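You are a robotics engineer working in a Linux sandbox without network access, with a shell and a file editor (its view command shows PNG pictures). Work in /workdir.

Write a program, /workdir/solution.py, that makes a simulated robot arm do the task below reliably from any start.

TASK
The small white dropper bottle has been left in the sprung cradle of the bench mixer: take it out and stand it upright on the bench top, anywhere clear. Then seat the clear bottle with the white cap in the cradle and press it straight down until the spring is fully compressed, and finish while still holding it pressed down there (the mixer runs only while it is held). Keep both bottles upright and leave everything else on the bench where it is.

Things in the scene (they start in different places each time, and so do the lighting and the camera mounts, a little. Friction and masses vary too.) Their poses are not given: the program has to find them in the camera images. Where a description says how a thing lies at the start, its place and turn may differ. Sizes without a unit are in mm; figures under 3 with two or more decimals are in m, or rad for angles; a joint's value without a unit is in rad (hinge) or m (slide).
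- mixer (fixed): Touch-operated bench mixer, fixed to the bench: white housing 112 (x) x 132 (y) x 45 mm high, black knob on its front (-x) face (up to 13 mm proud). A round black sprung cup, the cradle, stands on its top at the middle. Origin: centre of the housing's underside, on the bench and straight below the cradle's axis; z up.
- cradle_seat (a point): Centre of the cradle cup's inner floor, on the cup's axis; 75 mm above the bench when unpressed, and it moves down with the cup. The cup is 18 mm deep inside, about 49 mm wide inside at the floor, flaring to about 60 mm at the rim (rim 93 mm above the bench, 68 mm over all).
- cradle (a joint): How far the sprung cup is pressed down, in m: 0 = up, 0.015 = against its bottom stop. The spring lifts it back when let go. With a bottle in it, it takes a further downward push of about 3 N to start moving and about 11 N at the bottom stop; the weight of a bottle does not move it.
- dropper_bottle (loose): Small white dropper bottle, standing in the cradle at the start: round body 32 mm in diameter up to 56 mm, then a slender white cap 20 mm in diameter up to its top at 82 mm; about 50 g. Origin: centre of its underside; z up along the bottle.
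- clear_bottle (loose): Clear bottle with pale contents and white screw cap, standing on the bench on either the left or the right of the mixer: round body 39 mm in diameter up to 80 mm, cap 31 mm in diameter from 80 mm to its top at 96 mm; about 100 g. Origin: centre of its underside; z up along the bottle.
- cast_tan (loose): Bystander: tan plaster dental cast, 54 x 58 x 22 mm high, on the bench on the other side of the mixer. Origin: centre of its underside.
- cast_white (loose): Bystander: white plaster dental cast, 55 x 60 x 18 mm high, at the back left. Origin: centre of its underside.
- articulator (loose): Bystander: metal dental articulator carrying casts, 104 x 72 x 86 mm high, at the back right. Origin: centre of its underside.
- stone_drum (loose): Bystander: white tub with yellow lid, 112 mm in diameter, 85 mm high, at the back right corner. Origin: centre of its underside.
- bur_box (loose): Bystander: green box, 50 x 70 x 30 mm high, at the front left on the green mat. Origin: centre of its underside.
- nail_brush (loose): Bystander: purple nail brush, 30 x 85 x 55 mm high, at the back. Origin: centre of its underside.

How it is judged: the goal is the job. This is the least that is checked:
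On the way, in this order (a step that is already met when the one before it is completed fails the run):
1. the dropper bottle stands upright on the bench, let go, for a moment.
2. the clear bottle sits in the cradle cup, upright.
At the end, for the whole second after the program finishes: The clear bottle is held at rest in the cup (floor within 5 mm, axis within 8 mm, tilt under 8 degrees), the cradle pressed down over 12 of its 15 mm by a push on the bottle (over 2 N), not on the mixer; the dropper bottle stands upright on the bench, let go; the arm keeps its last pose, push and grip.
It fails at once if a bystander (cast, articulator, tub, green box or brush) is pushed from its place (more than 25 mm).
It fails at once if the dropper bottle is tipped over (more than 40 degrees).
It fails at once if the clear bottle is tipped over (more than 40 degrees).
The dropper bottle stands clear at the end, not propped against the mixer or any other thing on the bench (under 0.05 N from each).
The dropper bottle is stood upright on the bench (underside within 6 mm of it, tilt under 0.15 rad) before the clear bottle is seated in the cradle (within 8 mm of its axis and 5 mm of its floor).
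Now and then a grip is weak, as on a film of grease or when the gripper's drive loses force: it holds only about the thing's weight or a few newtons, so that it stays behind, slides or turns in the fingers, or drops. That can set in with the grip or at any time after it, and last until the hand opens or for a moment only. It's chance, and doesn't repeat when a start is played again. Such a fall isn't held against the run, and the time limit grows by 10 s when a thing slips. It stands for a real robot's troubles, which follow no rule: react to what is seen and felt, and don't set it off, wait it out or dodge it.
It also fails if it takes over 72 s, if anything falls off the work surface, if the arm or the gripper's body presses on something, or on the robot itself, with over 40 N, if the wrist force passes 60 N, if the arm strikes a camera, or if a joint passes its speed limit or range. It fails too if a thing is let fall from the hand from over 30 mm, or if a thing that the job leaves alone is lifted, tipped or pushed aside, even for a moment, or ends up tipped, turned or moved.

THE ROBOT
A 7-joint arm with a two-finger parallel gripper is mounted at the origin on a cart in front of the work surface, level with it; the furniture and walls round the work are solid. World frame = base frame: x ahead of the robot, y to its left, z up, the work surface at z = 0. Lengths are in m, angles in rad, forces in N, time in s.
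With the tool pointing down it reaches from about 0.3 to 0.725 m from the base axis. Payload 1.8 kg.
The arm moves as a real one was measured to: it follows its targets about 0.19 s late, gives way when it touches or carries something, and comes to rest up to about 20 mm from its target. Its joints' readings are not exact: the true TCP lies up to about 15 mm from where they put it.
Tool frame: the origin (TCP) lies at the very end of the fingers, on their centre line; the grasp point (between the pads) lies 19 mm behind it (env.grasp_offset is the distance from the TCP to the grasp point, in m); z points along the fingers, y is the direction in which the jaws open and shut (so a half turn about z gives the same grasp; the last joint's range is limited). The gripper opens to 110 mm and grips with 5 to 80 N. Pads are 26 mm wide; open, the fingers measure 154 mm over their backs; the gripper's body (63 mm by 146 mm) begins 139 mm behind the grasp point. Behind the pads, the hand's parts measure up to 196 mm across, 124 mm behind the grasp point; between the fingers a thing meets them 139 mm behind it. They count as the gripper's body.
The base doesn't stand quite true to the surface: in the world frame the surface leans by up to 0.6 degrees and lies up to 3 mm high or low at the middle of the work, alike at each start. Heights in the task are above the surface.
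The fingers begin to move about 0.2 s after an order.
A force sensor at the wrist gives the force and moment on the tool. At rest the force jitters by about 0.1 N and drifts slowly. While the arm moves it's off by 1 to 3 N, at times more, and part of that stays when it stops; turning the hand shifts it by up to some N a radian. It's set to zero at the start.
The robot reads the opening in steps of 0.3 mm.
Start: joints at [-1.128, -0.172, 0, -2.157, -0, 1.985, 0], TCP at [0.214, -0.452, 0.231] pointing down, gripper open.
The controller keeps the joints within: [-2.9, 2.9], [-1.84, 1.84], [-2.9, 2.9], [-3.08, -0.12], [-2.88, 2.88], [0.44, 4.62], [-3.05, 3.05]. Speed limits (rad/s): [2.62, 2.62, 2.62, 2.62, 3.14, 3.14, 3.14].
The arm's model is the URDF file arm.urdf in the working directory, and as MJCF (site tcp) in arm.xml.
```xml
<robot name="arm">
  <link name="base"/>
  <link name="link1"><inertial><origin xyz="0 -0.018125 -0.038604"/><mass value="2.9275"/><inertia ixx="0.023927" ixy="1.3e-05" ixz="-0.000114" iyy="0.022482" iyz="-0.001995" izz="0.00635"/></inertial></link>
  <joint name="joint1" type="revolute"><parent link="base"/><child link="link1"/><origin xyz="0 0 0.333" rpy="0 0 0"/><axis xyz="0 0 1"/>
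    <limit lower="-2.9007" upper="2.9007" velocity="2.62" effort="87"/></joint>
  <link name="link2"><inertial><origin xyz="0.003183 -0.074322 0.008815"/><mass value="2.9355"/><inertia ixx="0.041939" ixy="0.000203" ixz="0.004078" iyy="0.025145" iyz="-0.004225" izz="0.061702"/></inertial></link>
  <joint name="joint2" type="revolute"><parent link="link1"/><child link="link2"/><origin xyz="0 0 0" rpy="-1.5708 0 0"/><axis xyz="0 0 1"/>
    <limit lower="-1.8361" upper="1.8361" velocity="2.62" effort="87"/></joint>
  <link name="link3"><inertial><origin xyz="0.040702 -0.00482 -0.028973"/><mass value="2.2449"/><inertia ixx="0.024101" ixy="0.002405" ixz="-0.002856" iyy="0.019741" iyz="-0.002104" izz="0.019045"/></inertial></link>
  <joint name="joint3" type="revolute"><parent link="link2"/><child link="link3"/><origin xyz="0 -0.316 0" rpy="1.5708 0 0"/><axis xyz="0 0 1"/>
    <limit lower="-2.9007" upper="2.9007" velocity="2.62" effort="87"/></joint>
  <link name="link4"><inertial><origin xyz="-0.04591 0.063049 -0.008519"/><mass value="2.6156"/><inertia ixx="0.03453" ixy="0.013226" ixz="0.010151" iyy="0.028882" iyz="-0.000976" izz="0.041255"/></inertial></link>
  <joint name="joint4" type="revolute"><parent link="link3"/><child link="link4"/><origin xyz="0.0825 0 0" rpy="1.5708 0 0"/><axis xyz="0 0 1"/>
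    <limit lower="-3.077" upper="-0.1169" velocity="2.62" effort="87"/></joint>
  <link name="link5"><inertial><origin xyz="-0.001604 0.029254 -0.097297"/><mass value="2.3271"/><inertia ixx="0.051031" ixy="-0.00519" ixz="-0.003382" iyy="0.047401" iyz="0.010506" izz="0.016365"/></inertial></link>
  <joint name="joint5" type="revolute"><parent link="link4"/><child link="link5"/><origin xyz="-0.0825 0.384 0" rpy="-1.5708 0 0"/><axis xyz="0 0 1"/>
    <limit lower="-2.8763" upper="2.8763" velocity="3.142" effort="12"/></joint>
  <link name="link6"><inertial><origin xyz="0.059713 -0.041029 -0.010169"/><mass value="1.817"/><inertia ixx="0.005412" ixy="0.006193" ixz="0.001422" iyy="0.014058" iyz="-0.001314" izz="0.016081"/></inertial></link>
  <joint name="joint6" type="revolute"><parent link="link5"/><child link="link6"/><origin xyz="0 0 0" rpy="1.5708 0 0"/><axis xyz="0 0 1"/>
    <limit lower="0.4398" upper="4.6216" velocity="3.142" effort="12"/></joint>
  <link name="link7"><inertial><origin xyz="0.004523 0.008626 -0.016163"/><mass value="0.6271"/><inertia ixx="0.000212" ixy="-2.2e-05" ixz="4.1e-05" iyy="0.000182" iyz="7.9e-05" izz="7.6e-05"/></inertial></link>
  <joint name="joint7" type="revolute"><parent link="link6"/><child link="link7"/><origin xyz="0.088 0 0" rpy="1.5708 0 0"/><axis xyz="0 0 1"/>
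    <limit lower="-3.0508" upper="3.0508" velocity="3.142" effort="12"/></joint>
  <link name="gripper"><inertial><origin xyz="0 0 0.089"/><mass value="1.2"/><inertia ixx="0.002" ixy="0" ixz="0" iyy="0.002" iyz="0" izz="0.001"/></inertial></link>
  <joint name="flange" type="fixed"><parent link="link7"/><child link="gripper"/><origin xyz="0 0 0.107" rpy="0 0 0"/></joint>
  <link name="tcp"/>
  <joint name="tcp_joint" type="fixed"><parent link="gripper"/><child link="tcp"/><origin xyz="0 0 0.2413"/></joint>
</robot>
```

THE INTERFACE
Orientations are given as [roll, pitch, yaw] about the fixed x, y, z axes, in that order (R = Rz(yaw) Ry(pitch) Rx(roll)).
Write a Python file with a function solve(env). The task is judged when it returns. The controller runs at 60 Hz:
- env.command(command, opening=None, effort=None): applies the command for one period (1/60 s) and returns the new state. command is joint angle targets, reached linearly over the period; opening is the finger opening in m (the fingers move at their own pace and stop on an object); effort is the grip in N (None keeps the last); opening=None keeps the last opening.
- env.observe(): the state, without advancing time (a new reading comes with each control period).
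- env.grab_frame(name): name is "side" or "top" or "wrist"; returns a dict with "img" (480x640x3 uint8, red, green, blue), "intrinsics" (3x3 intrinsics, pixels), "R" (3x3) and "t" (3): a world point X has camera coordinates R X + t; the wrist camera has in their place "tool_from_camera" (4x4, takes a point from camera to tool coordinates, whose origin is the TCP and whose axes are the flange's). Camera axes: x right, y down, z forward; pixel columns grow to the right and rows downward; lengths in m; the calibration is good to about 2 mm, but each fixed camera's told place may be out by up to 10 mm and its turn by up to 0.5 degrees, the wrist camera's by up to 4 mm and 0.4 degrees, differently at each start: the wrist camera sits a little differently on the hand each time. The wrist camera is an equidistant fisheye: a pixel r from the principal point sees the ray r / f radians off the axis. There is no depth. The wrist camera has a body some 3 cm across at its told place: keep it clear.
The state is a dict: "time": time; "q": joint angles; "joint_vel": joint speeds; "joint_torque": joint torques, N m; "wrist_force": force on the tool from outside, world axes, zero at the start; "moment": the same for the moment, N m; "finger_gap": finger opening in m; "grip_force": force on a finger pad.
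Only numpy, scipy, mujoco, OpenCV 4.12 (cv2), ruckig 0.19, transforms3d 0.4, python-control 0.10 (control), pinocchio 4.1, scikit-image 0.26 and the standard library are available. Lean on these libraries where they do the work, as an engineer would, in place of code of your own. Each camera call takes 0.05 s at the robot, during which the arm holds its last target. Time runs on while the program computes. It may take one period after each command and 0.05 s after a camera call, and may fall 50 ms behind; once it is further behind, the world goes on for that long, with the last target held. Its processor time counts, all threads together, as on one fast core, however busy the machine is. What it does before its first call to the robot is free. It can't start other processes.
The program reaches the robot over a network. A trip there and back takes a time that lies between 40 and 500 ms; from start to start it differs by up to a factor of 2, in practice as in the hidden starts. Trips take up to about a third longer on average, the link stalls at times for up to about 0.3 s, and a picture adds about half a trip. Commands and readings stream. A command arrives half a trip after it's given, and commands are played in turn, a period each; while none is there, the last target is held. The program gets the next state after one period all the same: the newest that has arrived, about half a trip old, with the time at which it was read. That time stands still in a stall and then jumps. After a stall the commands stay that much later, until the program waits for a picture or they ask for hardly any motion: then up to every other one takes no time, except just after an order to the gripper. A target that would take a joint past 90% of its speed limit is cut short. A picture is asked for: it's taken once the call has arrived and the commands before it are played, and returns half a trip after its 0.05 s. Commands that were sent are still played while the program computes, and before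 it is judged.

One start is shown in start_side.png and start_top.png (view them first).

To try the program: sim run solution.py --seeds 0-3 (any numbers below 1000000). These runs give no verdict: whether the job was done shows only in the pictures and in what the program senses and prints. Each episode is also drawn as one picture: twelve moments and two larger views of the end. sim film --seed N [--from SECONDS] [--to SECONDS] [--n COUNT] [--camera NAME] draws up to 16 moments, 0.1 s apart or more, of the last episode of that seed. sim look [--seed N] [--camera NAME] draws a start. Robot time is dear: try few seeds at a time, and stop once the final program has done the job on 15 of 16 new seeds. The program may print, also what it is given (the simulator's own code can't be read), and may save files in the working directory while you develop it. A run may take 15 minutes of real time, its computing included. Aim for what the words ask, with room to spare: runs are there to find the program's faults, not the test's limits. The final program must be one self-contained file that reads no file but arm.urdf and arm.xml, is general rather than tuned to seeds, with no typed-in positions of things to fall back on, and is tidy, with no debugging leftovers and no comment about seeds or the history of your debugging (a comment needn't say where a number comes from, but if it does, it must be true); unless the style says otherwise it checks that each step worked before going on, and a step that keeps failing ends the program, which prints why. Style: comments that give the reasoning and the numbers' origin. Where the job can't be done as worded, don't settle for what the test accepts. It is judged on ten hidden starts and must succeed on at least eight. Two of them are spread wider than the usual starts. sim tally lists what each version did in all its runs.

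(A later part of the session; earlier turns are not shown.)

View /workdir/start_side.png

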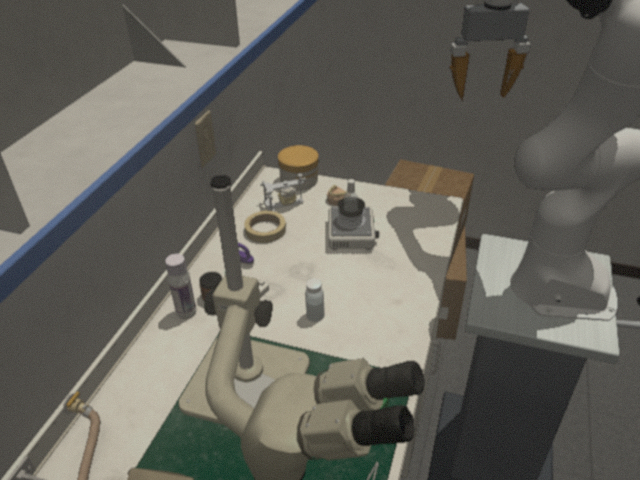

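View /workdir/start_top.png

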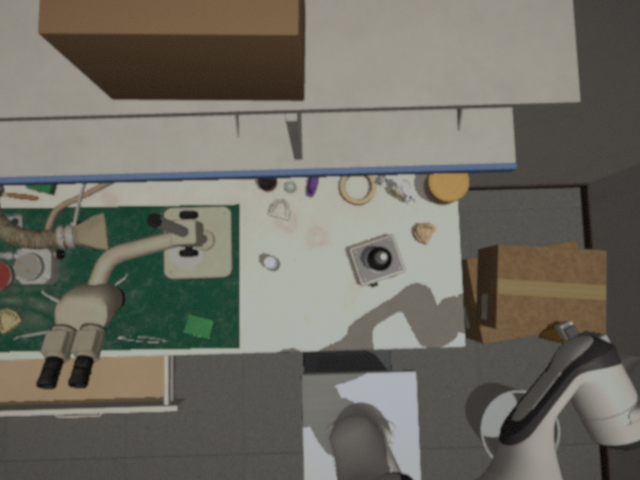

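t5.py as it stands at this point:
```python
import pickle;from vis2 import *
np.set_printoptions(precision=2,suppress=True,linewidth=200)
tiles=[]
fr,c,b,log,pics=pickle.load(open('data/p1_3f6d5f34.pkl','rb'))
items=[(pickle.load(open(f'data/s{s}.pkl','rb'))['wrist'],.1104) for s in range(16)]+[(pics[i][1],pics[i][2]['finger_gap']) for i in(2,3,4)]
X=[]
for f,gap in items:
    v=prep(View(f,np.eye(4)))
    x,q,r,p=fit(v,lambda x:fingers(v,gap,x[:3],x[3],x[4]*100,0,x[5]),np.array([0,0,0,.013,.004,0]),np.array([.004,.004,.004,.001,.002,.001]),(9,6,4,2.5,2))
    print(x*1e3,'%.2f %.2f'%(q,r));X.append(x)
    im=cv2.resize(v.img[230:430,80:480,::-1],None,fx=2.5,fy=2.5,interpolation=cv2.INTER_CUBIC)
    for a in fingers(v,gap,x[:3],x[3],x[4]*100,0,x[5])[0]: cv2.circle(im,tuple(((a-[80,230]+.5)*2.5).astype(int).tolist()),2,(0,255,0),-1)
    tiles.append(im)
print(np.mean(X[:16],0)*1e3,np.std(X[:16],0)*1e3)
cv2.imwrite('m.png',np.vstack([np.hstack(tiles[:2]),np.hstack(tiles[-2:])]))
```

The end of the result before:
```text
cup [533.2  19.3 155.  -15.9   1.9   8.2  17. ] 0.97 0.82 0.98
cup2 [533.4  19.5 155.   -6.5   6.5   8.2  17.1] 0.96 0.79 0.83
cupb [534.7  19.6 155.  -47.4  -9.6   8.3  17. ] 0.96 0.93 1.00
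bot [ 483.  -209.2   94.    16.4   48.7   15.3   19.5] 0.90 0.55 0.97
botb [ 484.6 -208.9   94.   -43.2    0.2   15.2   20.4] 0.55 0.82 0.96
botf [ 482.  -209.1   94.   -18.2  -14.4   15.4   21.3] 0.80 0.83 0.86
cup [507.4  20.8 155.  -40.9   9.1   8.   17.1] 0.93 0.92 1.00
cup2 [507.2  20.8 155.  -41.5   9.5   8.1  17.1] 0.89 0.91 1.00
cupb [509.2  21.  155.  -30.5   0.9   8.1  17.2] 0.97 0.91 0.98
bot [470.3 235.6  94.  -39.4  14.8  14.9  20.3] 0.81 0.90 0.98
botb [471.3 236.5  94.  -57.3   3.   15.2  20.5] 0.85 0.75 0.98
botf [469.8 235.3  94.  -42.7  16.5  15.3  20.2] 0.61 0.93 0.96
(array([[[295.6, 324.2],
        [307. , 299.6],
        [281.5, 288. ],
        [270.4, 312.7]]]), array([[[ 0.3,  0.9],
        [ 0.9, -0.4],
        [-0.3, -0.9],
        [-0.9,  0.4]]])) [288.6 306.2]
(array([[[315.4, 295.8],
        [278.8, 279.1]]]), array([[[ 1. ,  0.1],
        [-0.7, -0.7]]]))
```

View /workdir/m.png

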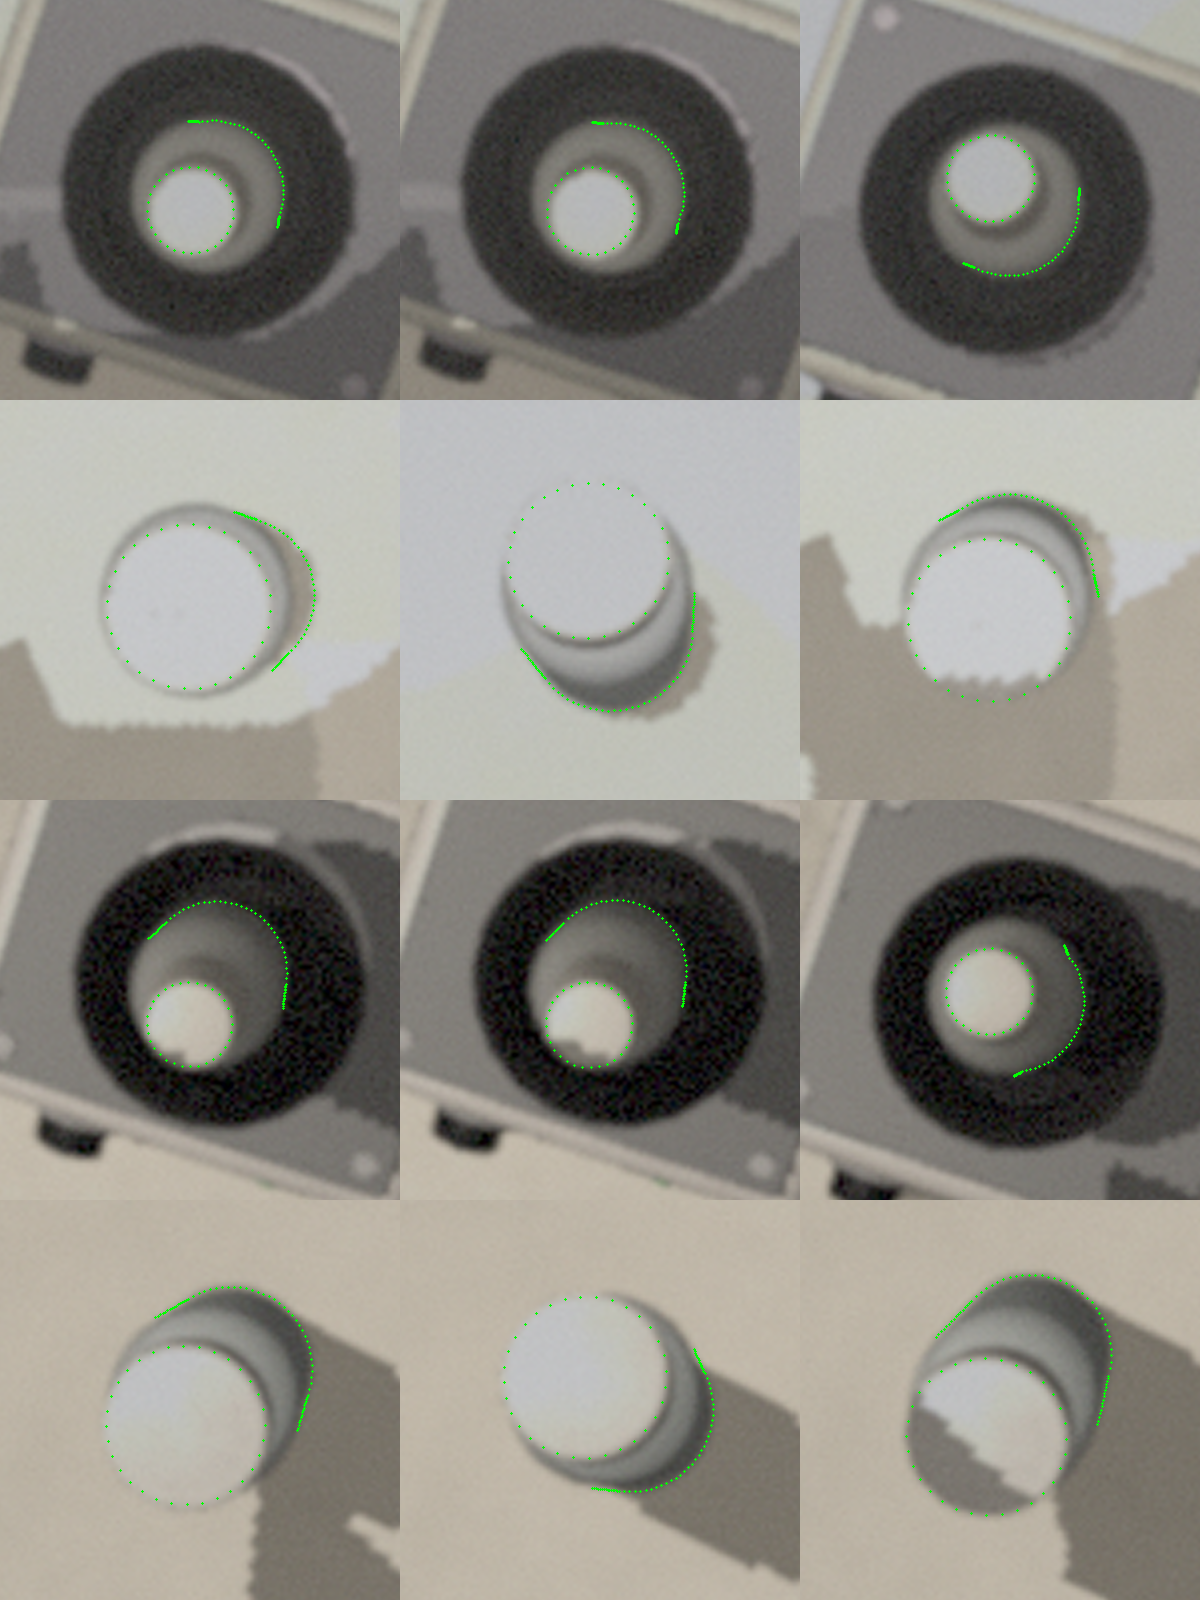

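```bash
cd /workdir; cat > solution.py <<'E'
"""Swap the bottle in a bench mixer's sprung cradle and hold the new one pressed down.

The fixed cameras give rough places (they and the joint readings may disagree by 20 mm).
Everything that has to be exact is then measured with the wrist camera from just above,
so that the error of the joint readings cancels. Contact is found by force.
Units are m, rad, N and s. The hand's position always means its grasp point.
"""
from collections import deque, namedtuple

import cv2
import mujoco
import numpy as np
from ruckig import InputParameter, Ruckig, Synchronization, Trajectory
from scipy import ndimage
from scipy.optimize import least_squares
from scipy.spatial.transform import Rotation

DT = 1 / 60
UP = np.array([0.0, 0.0, 1.0])

# ---------------------------------------------------------------- the things

# Sizes are from the task. `face` is the radius of the cap's flat top, measured in wrist
# pictures. `hold` is the grasp point's height above the underside: as deep as still
# keeps the fingertips (19 mm lower) clear of the cup's rim.
Bottle = namedtuple("Bottle", "name width height face hold weight grip")
DROPPER = Bottle("dropper bottle", 0.032, 0.082, 0.0082, 0.046, 0.5, 30.0)
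CLEAR = Bottle("clear bottle", 0.039, 0.096, 0.0152, 0.062, 1.0, 50.0)

SEAT_HEIGHT, RIM_HEIGHT, RIM_RADIUS = 0.075, 0.093, 0.034
HOUSING_HEIGHT = 0.045
HOUSING_REACH = 0.087  # half the diagonal of 112 x 132 mm
STROKE, SPRING_START, SPRING_END = 0.015, 3.0, 11.0
PRESS_FORCE = 17.0  # 6 N more than the spring needs, so that the cup rests on its stop

# The part of the bench that the hand can get over (x and y ranges): the shelf, the
# microscope and the bench's edges bound it. Things are looked for only in here.
WORK_AREA = (0.28, 0.59), (-0.30, 0.32)

OPENING = 0.066  # 13 mm to spare on each side of the wider bottle
TOUCH_FORCE = 2.0  # the reading wanders by under 1 N at creeping speed
ATTEMPTS = 4


class Failure(Exception):
    """The job can't go on."""


class Retry(Exception):
    """A step went wrong in a way that a fresh look and a fresh grip can mend."""


# ---------------------------------------------------------------- seeing

# A piece of the outline of an upright round thing: a whole "ring", the "near" half of
# one, or the two "sides" of a cylinder, from `upper` to `lower` below the thing's top.
# `bright` is +1 if it should be brighter inside than outside, -1 if darker, 0 if unknown.
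Contour = namedtuple("Contour", "kind radius upper lower bright")
RIM = Contour("ring", RIM_RADIUS, 0, 0, -1)


def cap_of(bottle):
    return Contour("ring", bottle.face, 0, 0, 1)


class View:
    """One picture, with its camera's geometry and its gradients."""

    def __init__(self, frame, world_from_camera=None):
        self.K = np.asarray(frame["intrinsics"], float)
        self.fisheye = world_from_camera is not None
        if self.fisheye:
            self.R, self.eye = world_from_camera[:3, :3].T, world_from_camera[:3, 3]
        else:
            self.R = np.asarray(frame["R"], float)
            self.eye = -self.R.T @ np.asarray(frame["t"], float)
        self.img = cv2.GaussianBlur(np.asarray(frame["img"], np.float32), (0, 0), 0.7)
        # The logarithm makes contrast independent of the lighting; the offset keeps the
        # noise in black areas down. Colour counts too: a white cap may differ from an
        # overexposed bench in nothing else.
        log = cv2.log(self.img + 20)
        gx, gy = (cv2.Sobel(log, -1, *d, scale=1 / 8) for d in ((1, 0), (0, 1)))
        mean = np.full((1, 3), 1 / 3)
        self.tensor = cv2.merge([cv2.transform(g, mean) for g in (gx * gx, gx * gy, gy * gy)])
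        self.slope = cv2.merge([cv2.transform(g, mean) for g in (gx, gy)])

    def project(self, points):
        c = (points - self.eye) @ self.R.T
        if self.fisheye:
            r = np.hypot(c[..., 0], c[..., 1]) + 1e-9
            scale = np.arctan2(r, c[..., 2]) / r
        else:
            scale = 1 / c[..., 2]
        return c[..., :2] * scale[..., None] * np.diag(self.K)[:2] + self.K[:2, 2]

    def curve(self, points, tangents):
        """Pixels and unit normals of a curve in space."""
        uv = self.project(points)
        t = self.project(points + 1e-4 * tangents) - uv
        t /= np.linalg.norm(t, axis=-1, keepdims=True) + 1e-12
        return uv, np.stack([-t[..., 1], t[..., 0]], -1)


def sample(image, uv):
    return cv2.remap(image, uv.astype(np.float32), None, cv2.INTER_LINEAR,
                     borderMode=cv2.BORDER_REPLICATE)


def grid(xs, ys, z, step):
    x, y = np.meshgrid(np.arange(*xs, step), np.arange(*ys, step), indexing="ij")
    return np.dstack([x, y, np.full_like(x, z)])


def apart(a, b):
    """Horizontal distance."""
    return np.linalg.norm((a - b)[..., :2], axis=-1)


def outline(view, tops, contour, n):
    """Pixels and outward normals of n points of a contour, for each place of the top."""
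    d = view.eye[:2] - tops[:, :2]
    u = (np.arange(n) + 0.5) / n * 2 - 1
    turn = {"ring": 2 * u, "near": u, "sides": np.sign(u)}[contour.kind] * np.pi / 2
    angle = np.arctan2(d[:, 1], d[:, 0])[:, None] + turn
    cos, sin, zero = np.cos(angle), np.sin(angle), np.zeros_like(angle)
    z = zero - contour.upper - (contour.lower - contour.upper) * abs(u)
    points = tops[:, None] + np.stack([contour.radius * cos, contour.radius * sin, z], -1)
    tangents = [zero, zero, zero + np.sign(u)] if contour.kind == "sides" else [-sin, cos, zero]
    return view.curve(points, np.stack(tangents, -1))


def outline_score(view, tops, contour, n):
    """For each place in a grid, the share (up to 1) of the contour that lies on edges."""
    uv, normal = outline(view, tops.reshape(-1, 3), contour, n)
    xx, xy, yy = np.moveaxis(sample(view.tensor, uv), -1, 0)
    nx, ny = normal[..., 0], normal[..., 1]
    along = xx * ny * ny - 2 * xy * nx * ny + yy * nx * nx
    # An edge counts if within 30 degrees of the contour, and half at 2 % contrast a pixel.
    score = ((xx + yy - 4 * along) / (xx + yy + 0.02**2)).clip(-0.3, 1)
    wrong_way = (sample(view.slope, uv) * normal).sum(-1) * contour.bright > 0
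    score[wrong_way & (score > 0)] *= 0.3
    return score.mean(1).reshape(tops.shape[:-1])


def find_edges(view, uv, normal, bright, reach):
    """The likeliest edge within `reach` pixels along each normal, and whether there is one."""
    step = 0.25
    s = np.arange(-reach - 1, reach + 1 + step, step)
    line = uv[:, None] + s[:, None] * normal[:, None]
    side = normal[:, None, ::-1] * [1, -1]
    profile = sum(sample(view.img, line + k * side) for k in (-1, 0, 1)) / 3
    change, s = profile[:, 4:] - profile[:, :-4], s[2:-2]
    strength = np.linalg.norm(change, axis=2)
    peak = (strength == ndimage.maximum_filter1d(strength, 3, axis=1)) & (strength > 2.5)
    peak[:, [0, -1]] = False
    merit = peak * np.sqrt(strength) * np.exp(-((s / reach) ** 2))
    merit[change.sum(2) * bright > 0] *= 0.25
    i, k = np.arange(len(uv)), merit.argmax(1).clip(1, len(s) - 2)
    a, b, c = (strength[i, k + j] for j in (-1, 0, 1))
    vertex = (0.5 * (a - c) / np.minimum(a - 2 * b + c, -1e-6)).clip(-1, 1)
    return uv + (s[k] + step * vertex)[:, None] * normal, merit.max(1) > 0


def fit_edges(view, model, bright, start, sigma, reaches):
    """Fit model(x) -> (pixels, normals) to the picture; x is expected within sigma of start.

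    Returns x and the share of the model's points that have an edge within a pixel.
    """
    x = start
    for reach in reaches:
        uv, normal = model(x)
        edge, found = find_edges(view, uv, normal, bright, reach)

        def miss(x):
            return ((model(x)[0] - edge) * normal).sum(1)[found]

        x = least_squares(lambda x: np.r_[miss(x), (x - start) / sigma], x, loss="cauchy",
                          f_scale=0.7, x_scale=sigma, max_nfev=6).x
    return x, (abs(miss(x)) < 1).sum() / len(found)


def fit_ring(view, ring, guess, radius, height_sigma):
    """Centre of a level ring that lies within `radius` of the guess, and the fit's quality."""
    tops = guess + grid((-radius, radius), (-radius, radius), 0, 0.001)
    start = tops.reshape(-1, 3)[outline_score(view, tops, ring, 24).argmax()]
    return fit_edges(view, lambda x: [a[0] for a in outline(view, x[None], ring, 48)],
                     ring.bright, start, np.array([0.01, 0.01, height_sigma]), (3, 2, 2))


def mount_from_fingers(frame, gap):
    """The wrist camera's pose in the TCP frame, shifted so that it sees the fingers right.

    Each finger is a wedge 26 mm wide; wrist pictures show it 1 mm thick at the tip and
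    0.52 mm thicker for each mm behind. Three edges of each stand out from the background.
    """
    mount = np.array(frame["tool_from_camera"], float)
    view, w, y = View(frame, mount), 0.013, gap / 2
    ends = np.array([[(-0.8 * w, y, 0), (0.8 * w, y, 0)],
                     [(-w, y, -0.004), (-w, y, -0.06)],
                     [(w, y + 0.0031, -0.004), (w, y + 0.0166, -0.03)]])
    ends = np.concatenate([ends, ends * [1, -1, 1]])
    points = np.linspace(ends[:, 0], ends[:, 1], 10, axis=1).reshape(-1, 3)
    tangents = np.repeat(ends[:, 1] - ends[:, 0], 10, axis=0)
    shift, quality = fit_edges(view, lambda x: view.curve(points - x, tangents), 0,
                               np.zeros(3), np.full(3, 0.004), (9, 6, 4, 2.5, 2))
    if quality < 0.75:
        return None
    mount[:3, 3] += shift
    return mount


def find_cup(top):
    """The rim's centre: a dark ring between the white dropper and the housing's lid."""
    step = 0.002
    places = grid(*WORK_AREA, RIM_HEIGHT, step)
    image = np.log(sample(top.img, top.project(places)).max(2) + 10)
    r = np.hypot(*np.mgrid[-25:26, -25:26]) * step
    core, ring, lid = (cv2.filter2D(image, -1, mask / mask.sum()) for mask in
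                       (r < 0.012, (r > 0.022) & (r < 0.032), (r > 0.037) & (r < 0.048)))
    contrast = np.minimum(core, lid) - ring
    return places.reshape(-1, 3)[contrast.argmax()]


def find_clear_bottle(top, side, cup):
    """The three likeliest places of the clear bottle's top, best first."""
    tops = grid(*WORK_AREA, CLEAR.height, 0.003)
    cap = cap_of(CLEAR)
    foot = Contour("near", CLEAR.width / 2, 0.094, 0.094, -1)
    sides = Contour("sides", CLEAR.width / 2, 0.03, 0.09, -1)
    above = np.mean([outline_score(top, tops, c, 12) for c in (cap, foot)], 0)
    aside = np.average([outline_score(side, tops, c, 8) for c in (cap, foot, sides)], 0, (1, 1, 2))
    # The two cameras may disagree by 20 mm, and by 30 mm along the side camera's slant.
    score = above + ndimage.maximum_filter(aside, (13, 21))
    # The tan cast is as large and nearly as round, but is much redder than the bench.
    colour = np.log(sample(top.img, top.project(tops)) + 20)
    redness = colour[..., 0] - colour[..., 2]
    score -= 3 * (redness - np.median(redness) - 0.05).clip(0)
    score[apart(tops, cup) < HOUSING_REACH] = -np.inf
    places = []
    for _ in range(3):
        places.append(tops.reshape(-1, 3)[score.argmax()])
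        score[apart(tops, places[-1]) < 0.05] = -np.inf
    return places


def find_free_spot(top, cup, bottle):
    """Bare bench for the dropper: near the mixer, but out of the hand's way later on."""
    step = 0.004
    places = grid((0.2, 0.65), WORK_AREA[1], 0, step)
    uv = top.project(places)
    brightness = sample(top.img, uv).mean(2)
    contrast = np.sqrt(sample(top.tensor, uv)[..., ::2].sum(2))
    bare = (contrast < 0.025) & (brightness > 0.6 * np.median(brightness))
    room = ndimage.distance_transform_edt(np.pad(bare, 1))[1:-1, 1:-1] * step
    # 70 mm of room holds the open fingers with 20 mm for the camera's error.
    merit = np.minimum(room, 0.07) - 0.1 * apart(places, cup)
    allowed = ((apart(places, cup) > HOUSING_REACH + 0.05) & (apart(places, bottle) > 0.13)
               & (places[..., 0] > 0.3) & (places[..., 0] < cup[0]))
    best = np.where(allowed, merit, -np.inf).argmax()
    if room.flat[best] < 0.04:
        raise Failure("there is no clear place on the bench for the dropper bottle")
    return places.reshape(-1, 3)[best]


# ---------------------------------------------------------------- moving

class Arm:
    """Straight moves of the grasp point, with the hand facing away from the base.

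    The arm is a soft impedance servo with much friction. Each target is therefore moved
    off the wanted pose by just enough for the servo to supply friction, damping, inertia
    and the wanted push; what error is left is trimmed away at rest.
    """

    # The fingers point 12 degrees outwards. That draws the wrist 70 mm back from the
    # shelf over the bench, and the pads still lie flat on an upright bottle.
    TILT = 0.21
    # Round figures that agree with a fit of the torque readings in free moves: the gains
    # in the joints and at the flange, and the torque at which each joint begins to slide.
    JOINT_STIFFNESS = np.diag([40.0, 30, 50, 25, 35, 25, 10])
    JOINT_DAMPING = np.diag([4.0, 6, 5, 5, 3, 2, 1])
    FLANGE_STIFFNESS = np.diag([400.0, 400, 400, 15, 15, 15])
    FLANGE_DAMPING = np.diag([37.0, 37, 37, 2, 2, 2])
    FRICTION = np.array([0.8, 0.8, 0.4, 0.8, 0.3, 0.5, 0.3])
    FRICTION_CENTRE = np.array([0, -0.62, 0, -0.66, 0, -0.05, 0])
    MOVING = [0, 1, 3, 4, 5, 6]  # joint 3 stays at zero, which keeps the arm in one plane

    def __init__(self, env):
        self.env = env
        self.model = mujoco.MjModel.from_xml_path("arm.xml")
        self.model.site("tcp").pos[2] -= env.grasp_offset
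        self.data = mujoco.MjData(self.model)
        self.state = env.observe()
        self.q, self.dq = np.array(self.state["q"], float), np.zeros(7)
        self.goal, self.tilt = self.pose()[:3, 3], 0.0
        self.sliding, self.trim = np.zeros(7), np.zeros(7)
        self.push = 0.0  # upward force that the hand is to exert
        self.opening = self.effort = None
        self.watch = None  # called each period; raises to break off what the arm is doing
        self.forces = deque([0.0], maxlen=4)

    def pose(self, q=None):
        self.data.qpos[:] = self.state["q"] if q is None else q
        mujoco.mj_kinematics(self.model, self.data)
        pose = np.eye(4)
        pose[:3, :3], pose[:3, 3] = self.data.site_xmat[0].reshape(3, 3), self.data.site_xpos[0]
        return pose

    @property
    def position(self):
        return self.pose()[:3, 3]

    @property
    def force(self):
        """Upward force on the hand."""
        return np.mean(self.forces)

    @property
    def gap(self):
        return self.state["finger_gap"]

    def jacobian(self, point):
        """At the joint angles last given to pose()."""
        jac = np.zeros((6, 7))
        mujoco.mj_comPos(self.model, self.data)
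        mujoco.mj_jac(self.model, self.data, jac[:3], jac[3:], point, self.model.body("gripper").id)
        return jac

    def inverse_kinematics(self):
        yaw = np.arctan2(self.goal[1], self.goal[0])
        wanted = Rotation.from_euler("xyz", [np.pi, -self.tilt, yaw]).as_matrix()
        q = self.q.copy()
        for _ in range(2):
            pose = self.pose(q)
            turn = Rotation.from_matrix(wanted @ pose[:3, :3].T).as_rotvec()
            jac = self.jacobian(pose[:3, 3])[:, self.MOVING]
            q[self.MOVING] += np.linalg.solve(jac, np.r_[self.goal - pose[:3, 3], turn])
        return q

    def step(self, trim=False, jump=False):
        """One period towards self.goal. A `jump` of the goal isn't taken for a motion."""
        q = self.inverse_kinematics()
        dq = np.zeros(7) if jump else (q - self.q) / DT
        ddq = ((dq - self.dq) / DT).clip(-5, 5)
        self.q, self.dq = q, dq
        error = q - self.state["q"]

        at_hand = self.jacobian(self.pose(q)[:3, 3])
        at_flange = self.jacobian(self.data.body("gripper").xpos)
        stiffness = self.JOINT_STIFFNESS + at_flange.T @ self.FLANGE_STIFFNESS @ at_flange
        damping = self.JOINT_DAMPING + at_flange.T @ self.FLANGE_DAMPING @ at_flange
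        inertial = np.zeros(7)
        mujoco.mj_crb(self.model, self.data)
        mujoco.mj_mulM(self.model, self.data, inertial, ddq)

        # Friction changes sides within 2 mrad of travel, but over no less than 8 periods.
        self.sliding += (dq * DT / 0.001).clip(-0.25, 0.25)
        if trim:
            self.sliding += 0.12 * np.sign(error) * (abs(error) > 0.001)
            self.trim += 1.5 * DT * stiffness @ error
        self.sliding = self.sliding.clip(-1, 1)
        self.trim = self.trim.clip(-self.FRICTION, self.FRICTION)

        torque = (self.FRICTION_CENTRE + self.FRICTION * self.sliding + self.trim
                  + damping @ dq + inertial + at_hand[2] * self.push)
        self.state = self.env.command(q + np.linalg.solve(stiffness, torque), self.opening, self.effort)
        self.forces.append(self.state["wrist_force"][2])
        if self.watch:
            self.watch()

    def wait(self, seconds, until=None):
        for _ in range(round(seconds / DT)):
            self.step()
            if until and until():
                return True
        return False

    def move(self, goal, speed=0.25, acceleration=0.7, until=None):
        """Go straight to the goal. Returns True if `until` ended the move on the way."""
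        plan, path = InputParameter(4), Trajectory(4)
        plan.current_position, plan.target_position = [*self.goal, self.tilt], [*goal, self.TILT]
        plan.max_velocity = [speed] * 3 + [0.5]
        plan.max_acceleration = [acceleration] * 3 + [2.0]
        plan.max_jerk = [5 * acceleration] * 3 + [10.0]
        plan.synchronization = Synchronization.Phase
        Ruckig(4).calculate(plan, path)
        for t in np.arange(DT, path.duration + DT, DT):
            *position, self.tilt = path.at_time(min(t, path.duration))[0]
            self.goal = np.array(position)
            self.step()
            if until and until():
                return True
        return False

    def at_rest(self):
        return np.abs(self.state["joint_vel"]).max() < 0.012

    def settle(self, tolerance=0.0012):
        """Come to rest at the goal; returns the distance that is left."""
        self.wait(0.2)  # the readings are about this much behind the targets
        for _ in range(round(2 / DT)):
            distance, time = np.linalg.norm(self.position - self.goal), self.state["time"]
            if distance < tolerance and self.at_rest():
                break
            self.step()
            if self.state["time"] > time and np.abs(self.state["joint_vel"]).max() < 0.05:
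                self.step(trim=True)
        return distance

    def stop(self):
        """Stay at the height that the hand has reached."""
        self.wait(0.2)
        self.wait(0.6, self.at_rest)
        self.goal = np.r_[self.goal[:2], self.position[2]]
        self.step(jump=True)

    def lower_to_touch(self, z):
        """Creep down, to z at the lowest. Returns the height of first contact, or None."""
        free = self.force

        def touching():
            return self.force - free > TOUCH_FORCE

        if self.move(np.r_[self.goal[:2], z], 0.02, 0.3, touching) or self.wait(0.4, touching):
            return self.position[2]
        return None

    def open(self):
        self.watch, self.push, self.opening = None, 0.0, OPENING
        if not self.wait(2.5, lambda: abs(self.gap - OPENING) < 0.004):
            raise Failure("the gripper doesn't open")

    def close(self, effort):
        self.opening, self.effort = 0.0, effort
        self.wait(0.4)  # the fingers start 0.2 s after the order has arrived
        gaps = deque(maxlen=12)

        def stopped():
            gaps.append(self.gap)
            return len(gaps) == gaps.maxlen and np.ptp(gaps) < 0.0005 and self.gap < OPENING - 0.01

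        self.wait(2.5, stopped)


# ---------------------------------------------------------------- the job

class Job:
    def __init__(self, env):
        self.env, self.arm = env, Arm(env)
        self.mount = None  # the wrist camera's pose in the frame of the grasp point
        self.cup = None  # centre of the unpressed rim, where the joint readings put it
        self.cap_in_hand = None

    def log(self, text):
        print(f"[{self.arm.state['time']:5.1f} s] {text}")

    @property
    def bench(self):
        return self.cup[2] - RIM_HEIGHT

    def look(self):
        frame = self.env.grab_frame("wrist")
        self.arm.state = self.env.observe()
        return View(frame, self.arm.pose() @ self.mount)

    def calibrate(self):
        for _ in range(ATTEMPTS):
            self.mount = mount_from_fingers(self.env.grab_frame("wrist"), self.arm.gap)
            if self.mount is not None:
                self.mount[2, 3] += self.env.grasp_offset
                return
        raise Failure("the wrist camera doesn't show the fingers")

    def hover(self, top):
        arm = self.arm
        z = top[2] + 0.055
        if arm.goal[2] < z - 0.01:
            arm.move(np.r_[arm.goal[:2], z])
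        arm.move(np.r_[top[:2], z], 0.35, 0.8)
        arm.settle(0.004)

    def run(self):
        arm = self.arm
        top, side = (View(self.env.grab_frame(name)) for name in ("top", "side"))
        rough = find_cup(top)
        places = find_clear_bottle(top, side, rough)
        spot = find_free_spot(top, rough, places[0])
        self.log(f"cup {rough} bottle {places[0]} spot {spot}")
        self.calibrate()
        arm.opening = OPENING
        self.hover(rough + UP * (SEAT_HEIGHT + DROPPER.height - RIM_HEIGHT))
        view, z0 = self.look(), arm.position[2]
        self.cup, quality = fit_ring(view, RIM, rough, 0.035, 0.02)
        cap, q2 = fit_ring(view, cap_of(DROPPER), self.cup + UP * 0.064, 0.012, 0.001)
        self.log(f"cup {self.cup} {quality} cap {cap} {q2}")
        arm.move(np.r_[cap[:2], cap[2] + 0.03])
        arm.move(cap + UP * (DROPPER.hold - DROPPER.height), 0.12, 0.5)
        self.log(arm.settle())
        view = self.look()
        self.log(f"{fit_ring(view, RIM, self.cup, 0.008, 0.002)} {fit_ring(view, cap_of(DROPPER), cap, 0.008, 0.003)}")
        arm.close(DROPPER.grip)
        self.log(f"{arm.gap} {fit_ring(self.look(), cap_of(DROPPER), cap, 0.008, 0.003)}")
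        arm.push = DROPPER.weight
        arm.move(arm.goal + UP * 0.032, 0.1, 0.4)
        self.log(arm.settle(0.003))
        self.log(f"{arm.gap} {fit_ring(self.look(), cap_of(DROPPER), cap + UP * .032, 0.008, 0.003)}")
        arm.move(np.r_[spot[:2], arm.goal[2]], 0.2, 0.5)
        arm.move(np.r_[spot[:2], self.bench + DROPPER.hold + 0.012], 0.2, 0.5)
        self.log(arm.settle(0.003))
        self.look()
        self.log(arm.lower_to_touch(arm.goal[2] - 0.025))
        arm.stop()
        self.log(f"{arm.position} {arm.force}")
        arm.open()
        self.hover(spot + UP * (self.bench + DROPPER.height))
        self.log(fit_ring(self.look(), cap_of(DROPPER), spot + UP * (self.bench + DROPPER.height), 0.012, 0.003))

        guess = places[0] + self.cup - rough
        self.hover(guess)
        cap, q2 = fit_ring(self.look(), cap_of(CLEAR), guess, 0.03, 0.003)
        self.log(f"clear {guess} {cap} {q2}")
        arm.move(np.r_[cap[:2], cap[2] + 0.03])
        arm.move(cap + UP * (CLEAR.hold - CLEAR.height), 0.12, 0.5)
        self.log(arm.settle())
        self.log(fit_ring(self.look(), cap_of(CLEAR), cap, 0.008, 0.003))
        arm.close(CLEAR.grip)
        self.log(f"{arm.gap} {fit_ring(self.look(), cap_of(CLEAR), cap, 0.008, 0.003)}")
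        arm.push = CLEAR.weight
        arm.move(np.r_[arm.goal[:2], self.cup[2] + 0.014 + CLEAR.hold], 0.2, 0.5)
        arm.move(np.r_[self.cup[:2], arm.goal[2]], 0.2, 0.5)
        self.log(arm.settle())
        view = self.look()
        self.log(f"{fit_ring(view, RIM, self.cup, 0.008, 0.002)} {fit_ring(view, cap_of(CLEAR), arm.position + UP * .034, 0.008, 0.003)} {arm.position}")
        free = arm.force
        z = arm.lower_to_touch(arm.goal[2] - 0.045)
        self.log(f"touch {z} {self.bench + SEAT_HEIGHT + CLEAR.hold}")
        arm.stop()
        z1 = arm.goal[2]
        for i in range(60):
            arm.goal[2] = z1 + (z - STROKE - z1) * (i + 1) / 60
            arm.push = CLEAR.weight - 3 - 8 * (i + 1) / 60
            arm.step()
        for i in range(60):
            arm.push -= 0.1
            arm.step()
        arm.wait(0.6)
        self.log(f"{arm.position} {arm.force - free}")
        view = self.look()
        self.log(f"{fit_ring(view, RIM, self.cup - UP * STROKE, 0.008, 0.02)} {fit_ring(view, cap_of(CLEAR), arm.position + UP * .034, 0.008, 0.003)} {arm.position}")


def solve(env):
    try:
        Job(env).run()
    except Failure as failure:
        print(f"Stopped: {failure}.")
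E
cat > rec.py <<'E'

# ---- development recorder (not part of the solution)
import pickle as _pk, zlib as _z
np.set_printoptions(precision=4,suppress=True)
_solve=solve
_arms=[]
_init=Arm.__init__
def _i(self,env): _init(self,env);_arms.append(self)
Arm.__init__=_i
class _Rec:
    def __init__(s,env): s.env=env;s.log=[];s.pics=[];s.grasp_offset=env.grasp_offset
    def observe(s): return s.env.observe()
    def command(s,q,o=None,e=None):
        st=s.env.command(q,o,e);a=_arms[0];s.log.append((st,np.array(q),a.q.copy(),a.goal.copy(),a.push,a.trim.copy(),a.sliding.copy()));return st
    def grab_frame(s,n):
        f=s.env.grab_frame(n);s.pics.append((n,f,s.env.observe()));return f
def solve(env):
    r=_Rec(env)
    try: _solve(r)
    finally:
        tag='%08x'%_z.crc32(np.round(r.pics[0][1]['t'] if 't' in r.pics[0][1] else r.pics[1][1]['t'],5).tobytes());print('TAG',tag)
        _pk.dump((r.log,r.pics),open(f'data/r_{tag}.pkl','wb'))
E
cat > go.sh <<'E'
#!/bin/bash
cat solution.py rec.py > dev.py; sim run dev.py --seeds $1 > last.log; cat last.log
awk '/^seed.*:/{s=$2} /TAG/{print s,$2}' last.log | tr -d : | while read s t; do mv data/r_$t.pkl data/run$s.pkl; done
E
chmod +x go.sh
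cat > t8.py <<'E'
import pickle,time;from solution import *
np.set_printoptions(precision=3,suppress=True)
tiles=[]
for s in range(16):
    d=pickle.load(open(f'data/s{s}.pkl','rb'));t0=time.process_time();T=View(d['top']);S=View(d['side'])
    c=find_cup(T);P=find_clear_bottle(T,S,c);sp=find_free_spot(T,c,P[0]);m=mount_from_fingers(d['wrist'],.1104)
    print(s,c[:2],[p[:2] for p in P],sp[:2],(m-d['wrist']['tool_from_camera'])[:3,3]*1e3,'%.2f'%(time.process_time()-t0))
    im=d['top']['img'][...,::-1].copy()
    for p,col in((c,(0,0,255)),(P[0],(0,255,0)),(sp,(255,0,0))): cv2.circle(im,tuple(T.project(p).round().astype(int).tolist()),14,col,1)
    tiles.append(cv2.resize(im[150:370,210:490],None,fx=1.5,fy=1.5))
cv2.imwrite('m.png',np.vstack([np.hstack(tiles[i:i+4]) for i in range(0,16,4)]))
E
python t8.py
```

View /workdir/m.png

```text
0 [ 0.496 -0.068] [array([0.517, 0.183]), array([0.484, 0.228]), array([ 0.589, -0.264])] [ 0.36  -0.044] [ 2.391 -1.689  2.898] 0.27
1 [0.442 0.072] [array([ 0.49 , -0.189]), array([ 0.475, -0.237]), array([0.541, 0.3  ])] [0.32  0.008] [1.858 2.039 1.827] 0.23
2 [0.508 0.022] [array([0.469, 0.237]), array([0.469, 0.186]), array([0.487, 0.285])] [0.372 0.04 ] [ 2.877 -1.308  0.533] 0.23
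3 [ 0.518 -0.072] [array([0.451, 0.246]), array([0.571, 0.282]), array([0.43 , 0.294])] [ 0.384 -0.104] [-0.024 -0.692  3.155] 0.23
4 [0.518 0.024] [array([ 0.466, -0.198]), array([ 0.49 , -0.153]), array([0.535, 0.291])] [0.38  0.044] [-0.564 -0.883 -1.404] 0.24
5 [ 0.482 -0.062] [array([0.463, 0.258]), array([0.439, 0.303]), array([0.487, 0.213])] [ 0.348 -0.032] [-2.882 -1.639 -0.344] 0.23
6 [0.522 0.028] [array([ 0.493, -0.264]), array([0.571, 0.288]), array([0.586, 0.171])] [0.384 0.036] [ 0.458 -1.883  4.384] 0.24
7 [ 0.476 -0.018] [array([ 0.529, -0.264]), array([0.55 , 0.291]), array([ 0.544, -0.216])] [ 0.336 -0.02 ] [0.705 0.155 2.055] 0.23
8 [ 0.448 -0.026] [array([0.514, 0.177]), array([0.499, 0.129]), array([0.538, 0.288])] [ 0.312 -0.008] [0.996 0.576 2.129] 0.22
9 [0.53  0.018] [array([0.397, 0.198]), array([0.373, 0.243]), array([0.544, 0.294])] [ 0.392 -0.02 ] [-0.136 -2.381  1.784] 0.22
10 [ 0.498 -0.07 ] [array([ 0.442, -0.21 ]), array([ 0.457, -0.159]), array([0.541, 0.294])] [ 0.36 -0.06] [ 2.454  1.946 -0.652] 0.23
11 [ 0.47  -0.096] [array([ 0.457, -0.219]), array([0.586, 0.24 ]), array([0.562, 0.288])] [0.468 0.048] [ 3.291 -2.125 -0.713] 0.24
12 [0.496 0.086] [array([ 0.466, -0.168]), array([ 0.493, -0.213]), array([ 0.49 , -0.123])] [0.36  0.104] [-1.169 -0.146  3.977] 0.24
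13 [0.498 0.006] [array([ 0.481, -0.204]), array([ 0.448, -0.243]), array([ 0.445, -0.168])] [0.36 0.  ] [ 0.016 -2.878  2.262] 0.24
14 [ 0.45 -0.04] [array([0.514, 0.264]), array([0.574, 0.297]), array([0.562, 0.237])] [0.412 0.1  ] [ 1.689 -1.448  1.697] 0.24
15 [0.478 0.016] [array([ 0.448, -0.231]), array([ 0.427, -0.183]), array([0.523, 0.294])] [ 0.404 -0.1  ] [-0.046  3.143  3.823] 0.23
```

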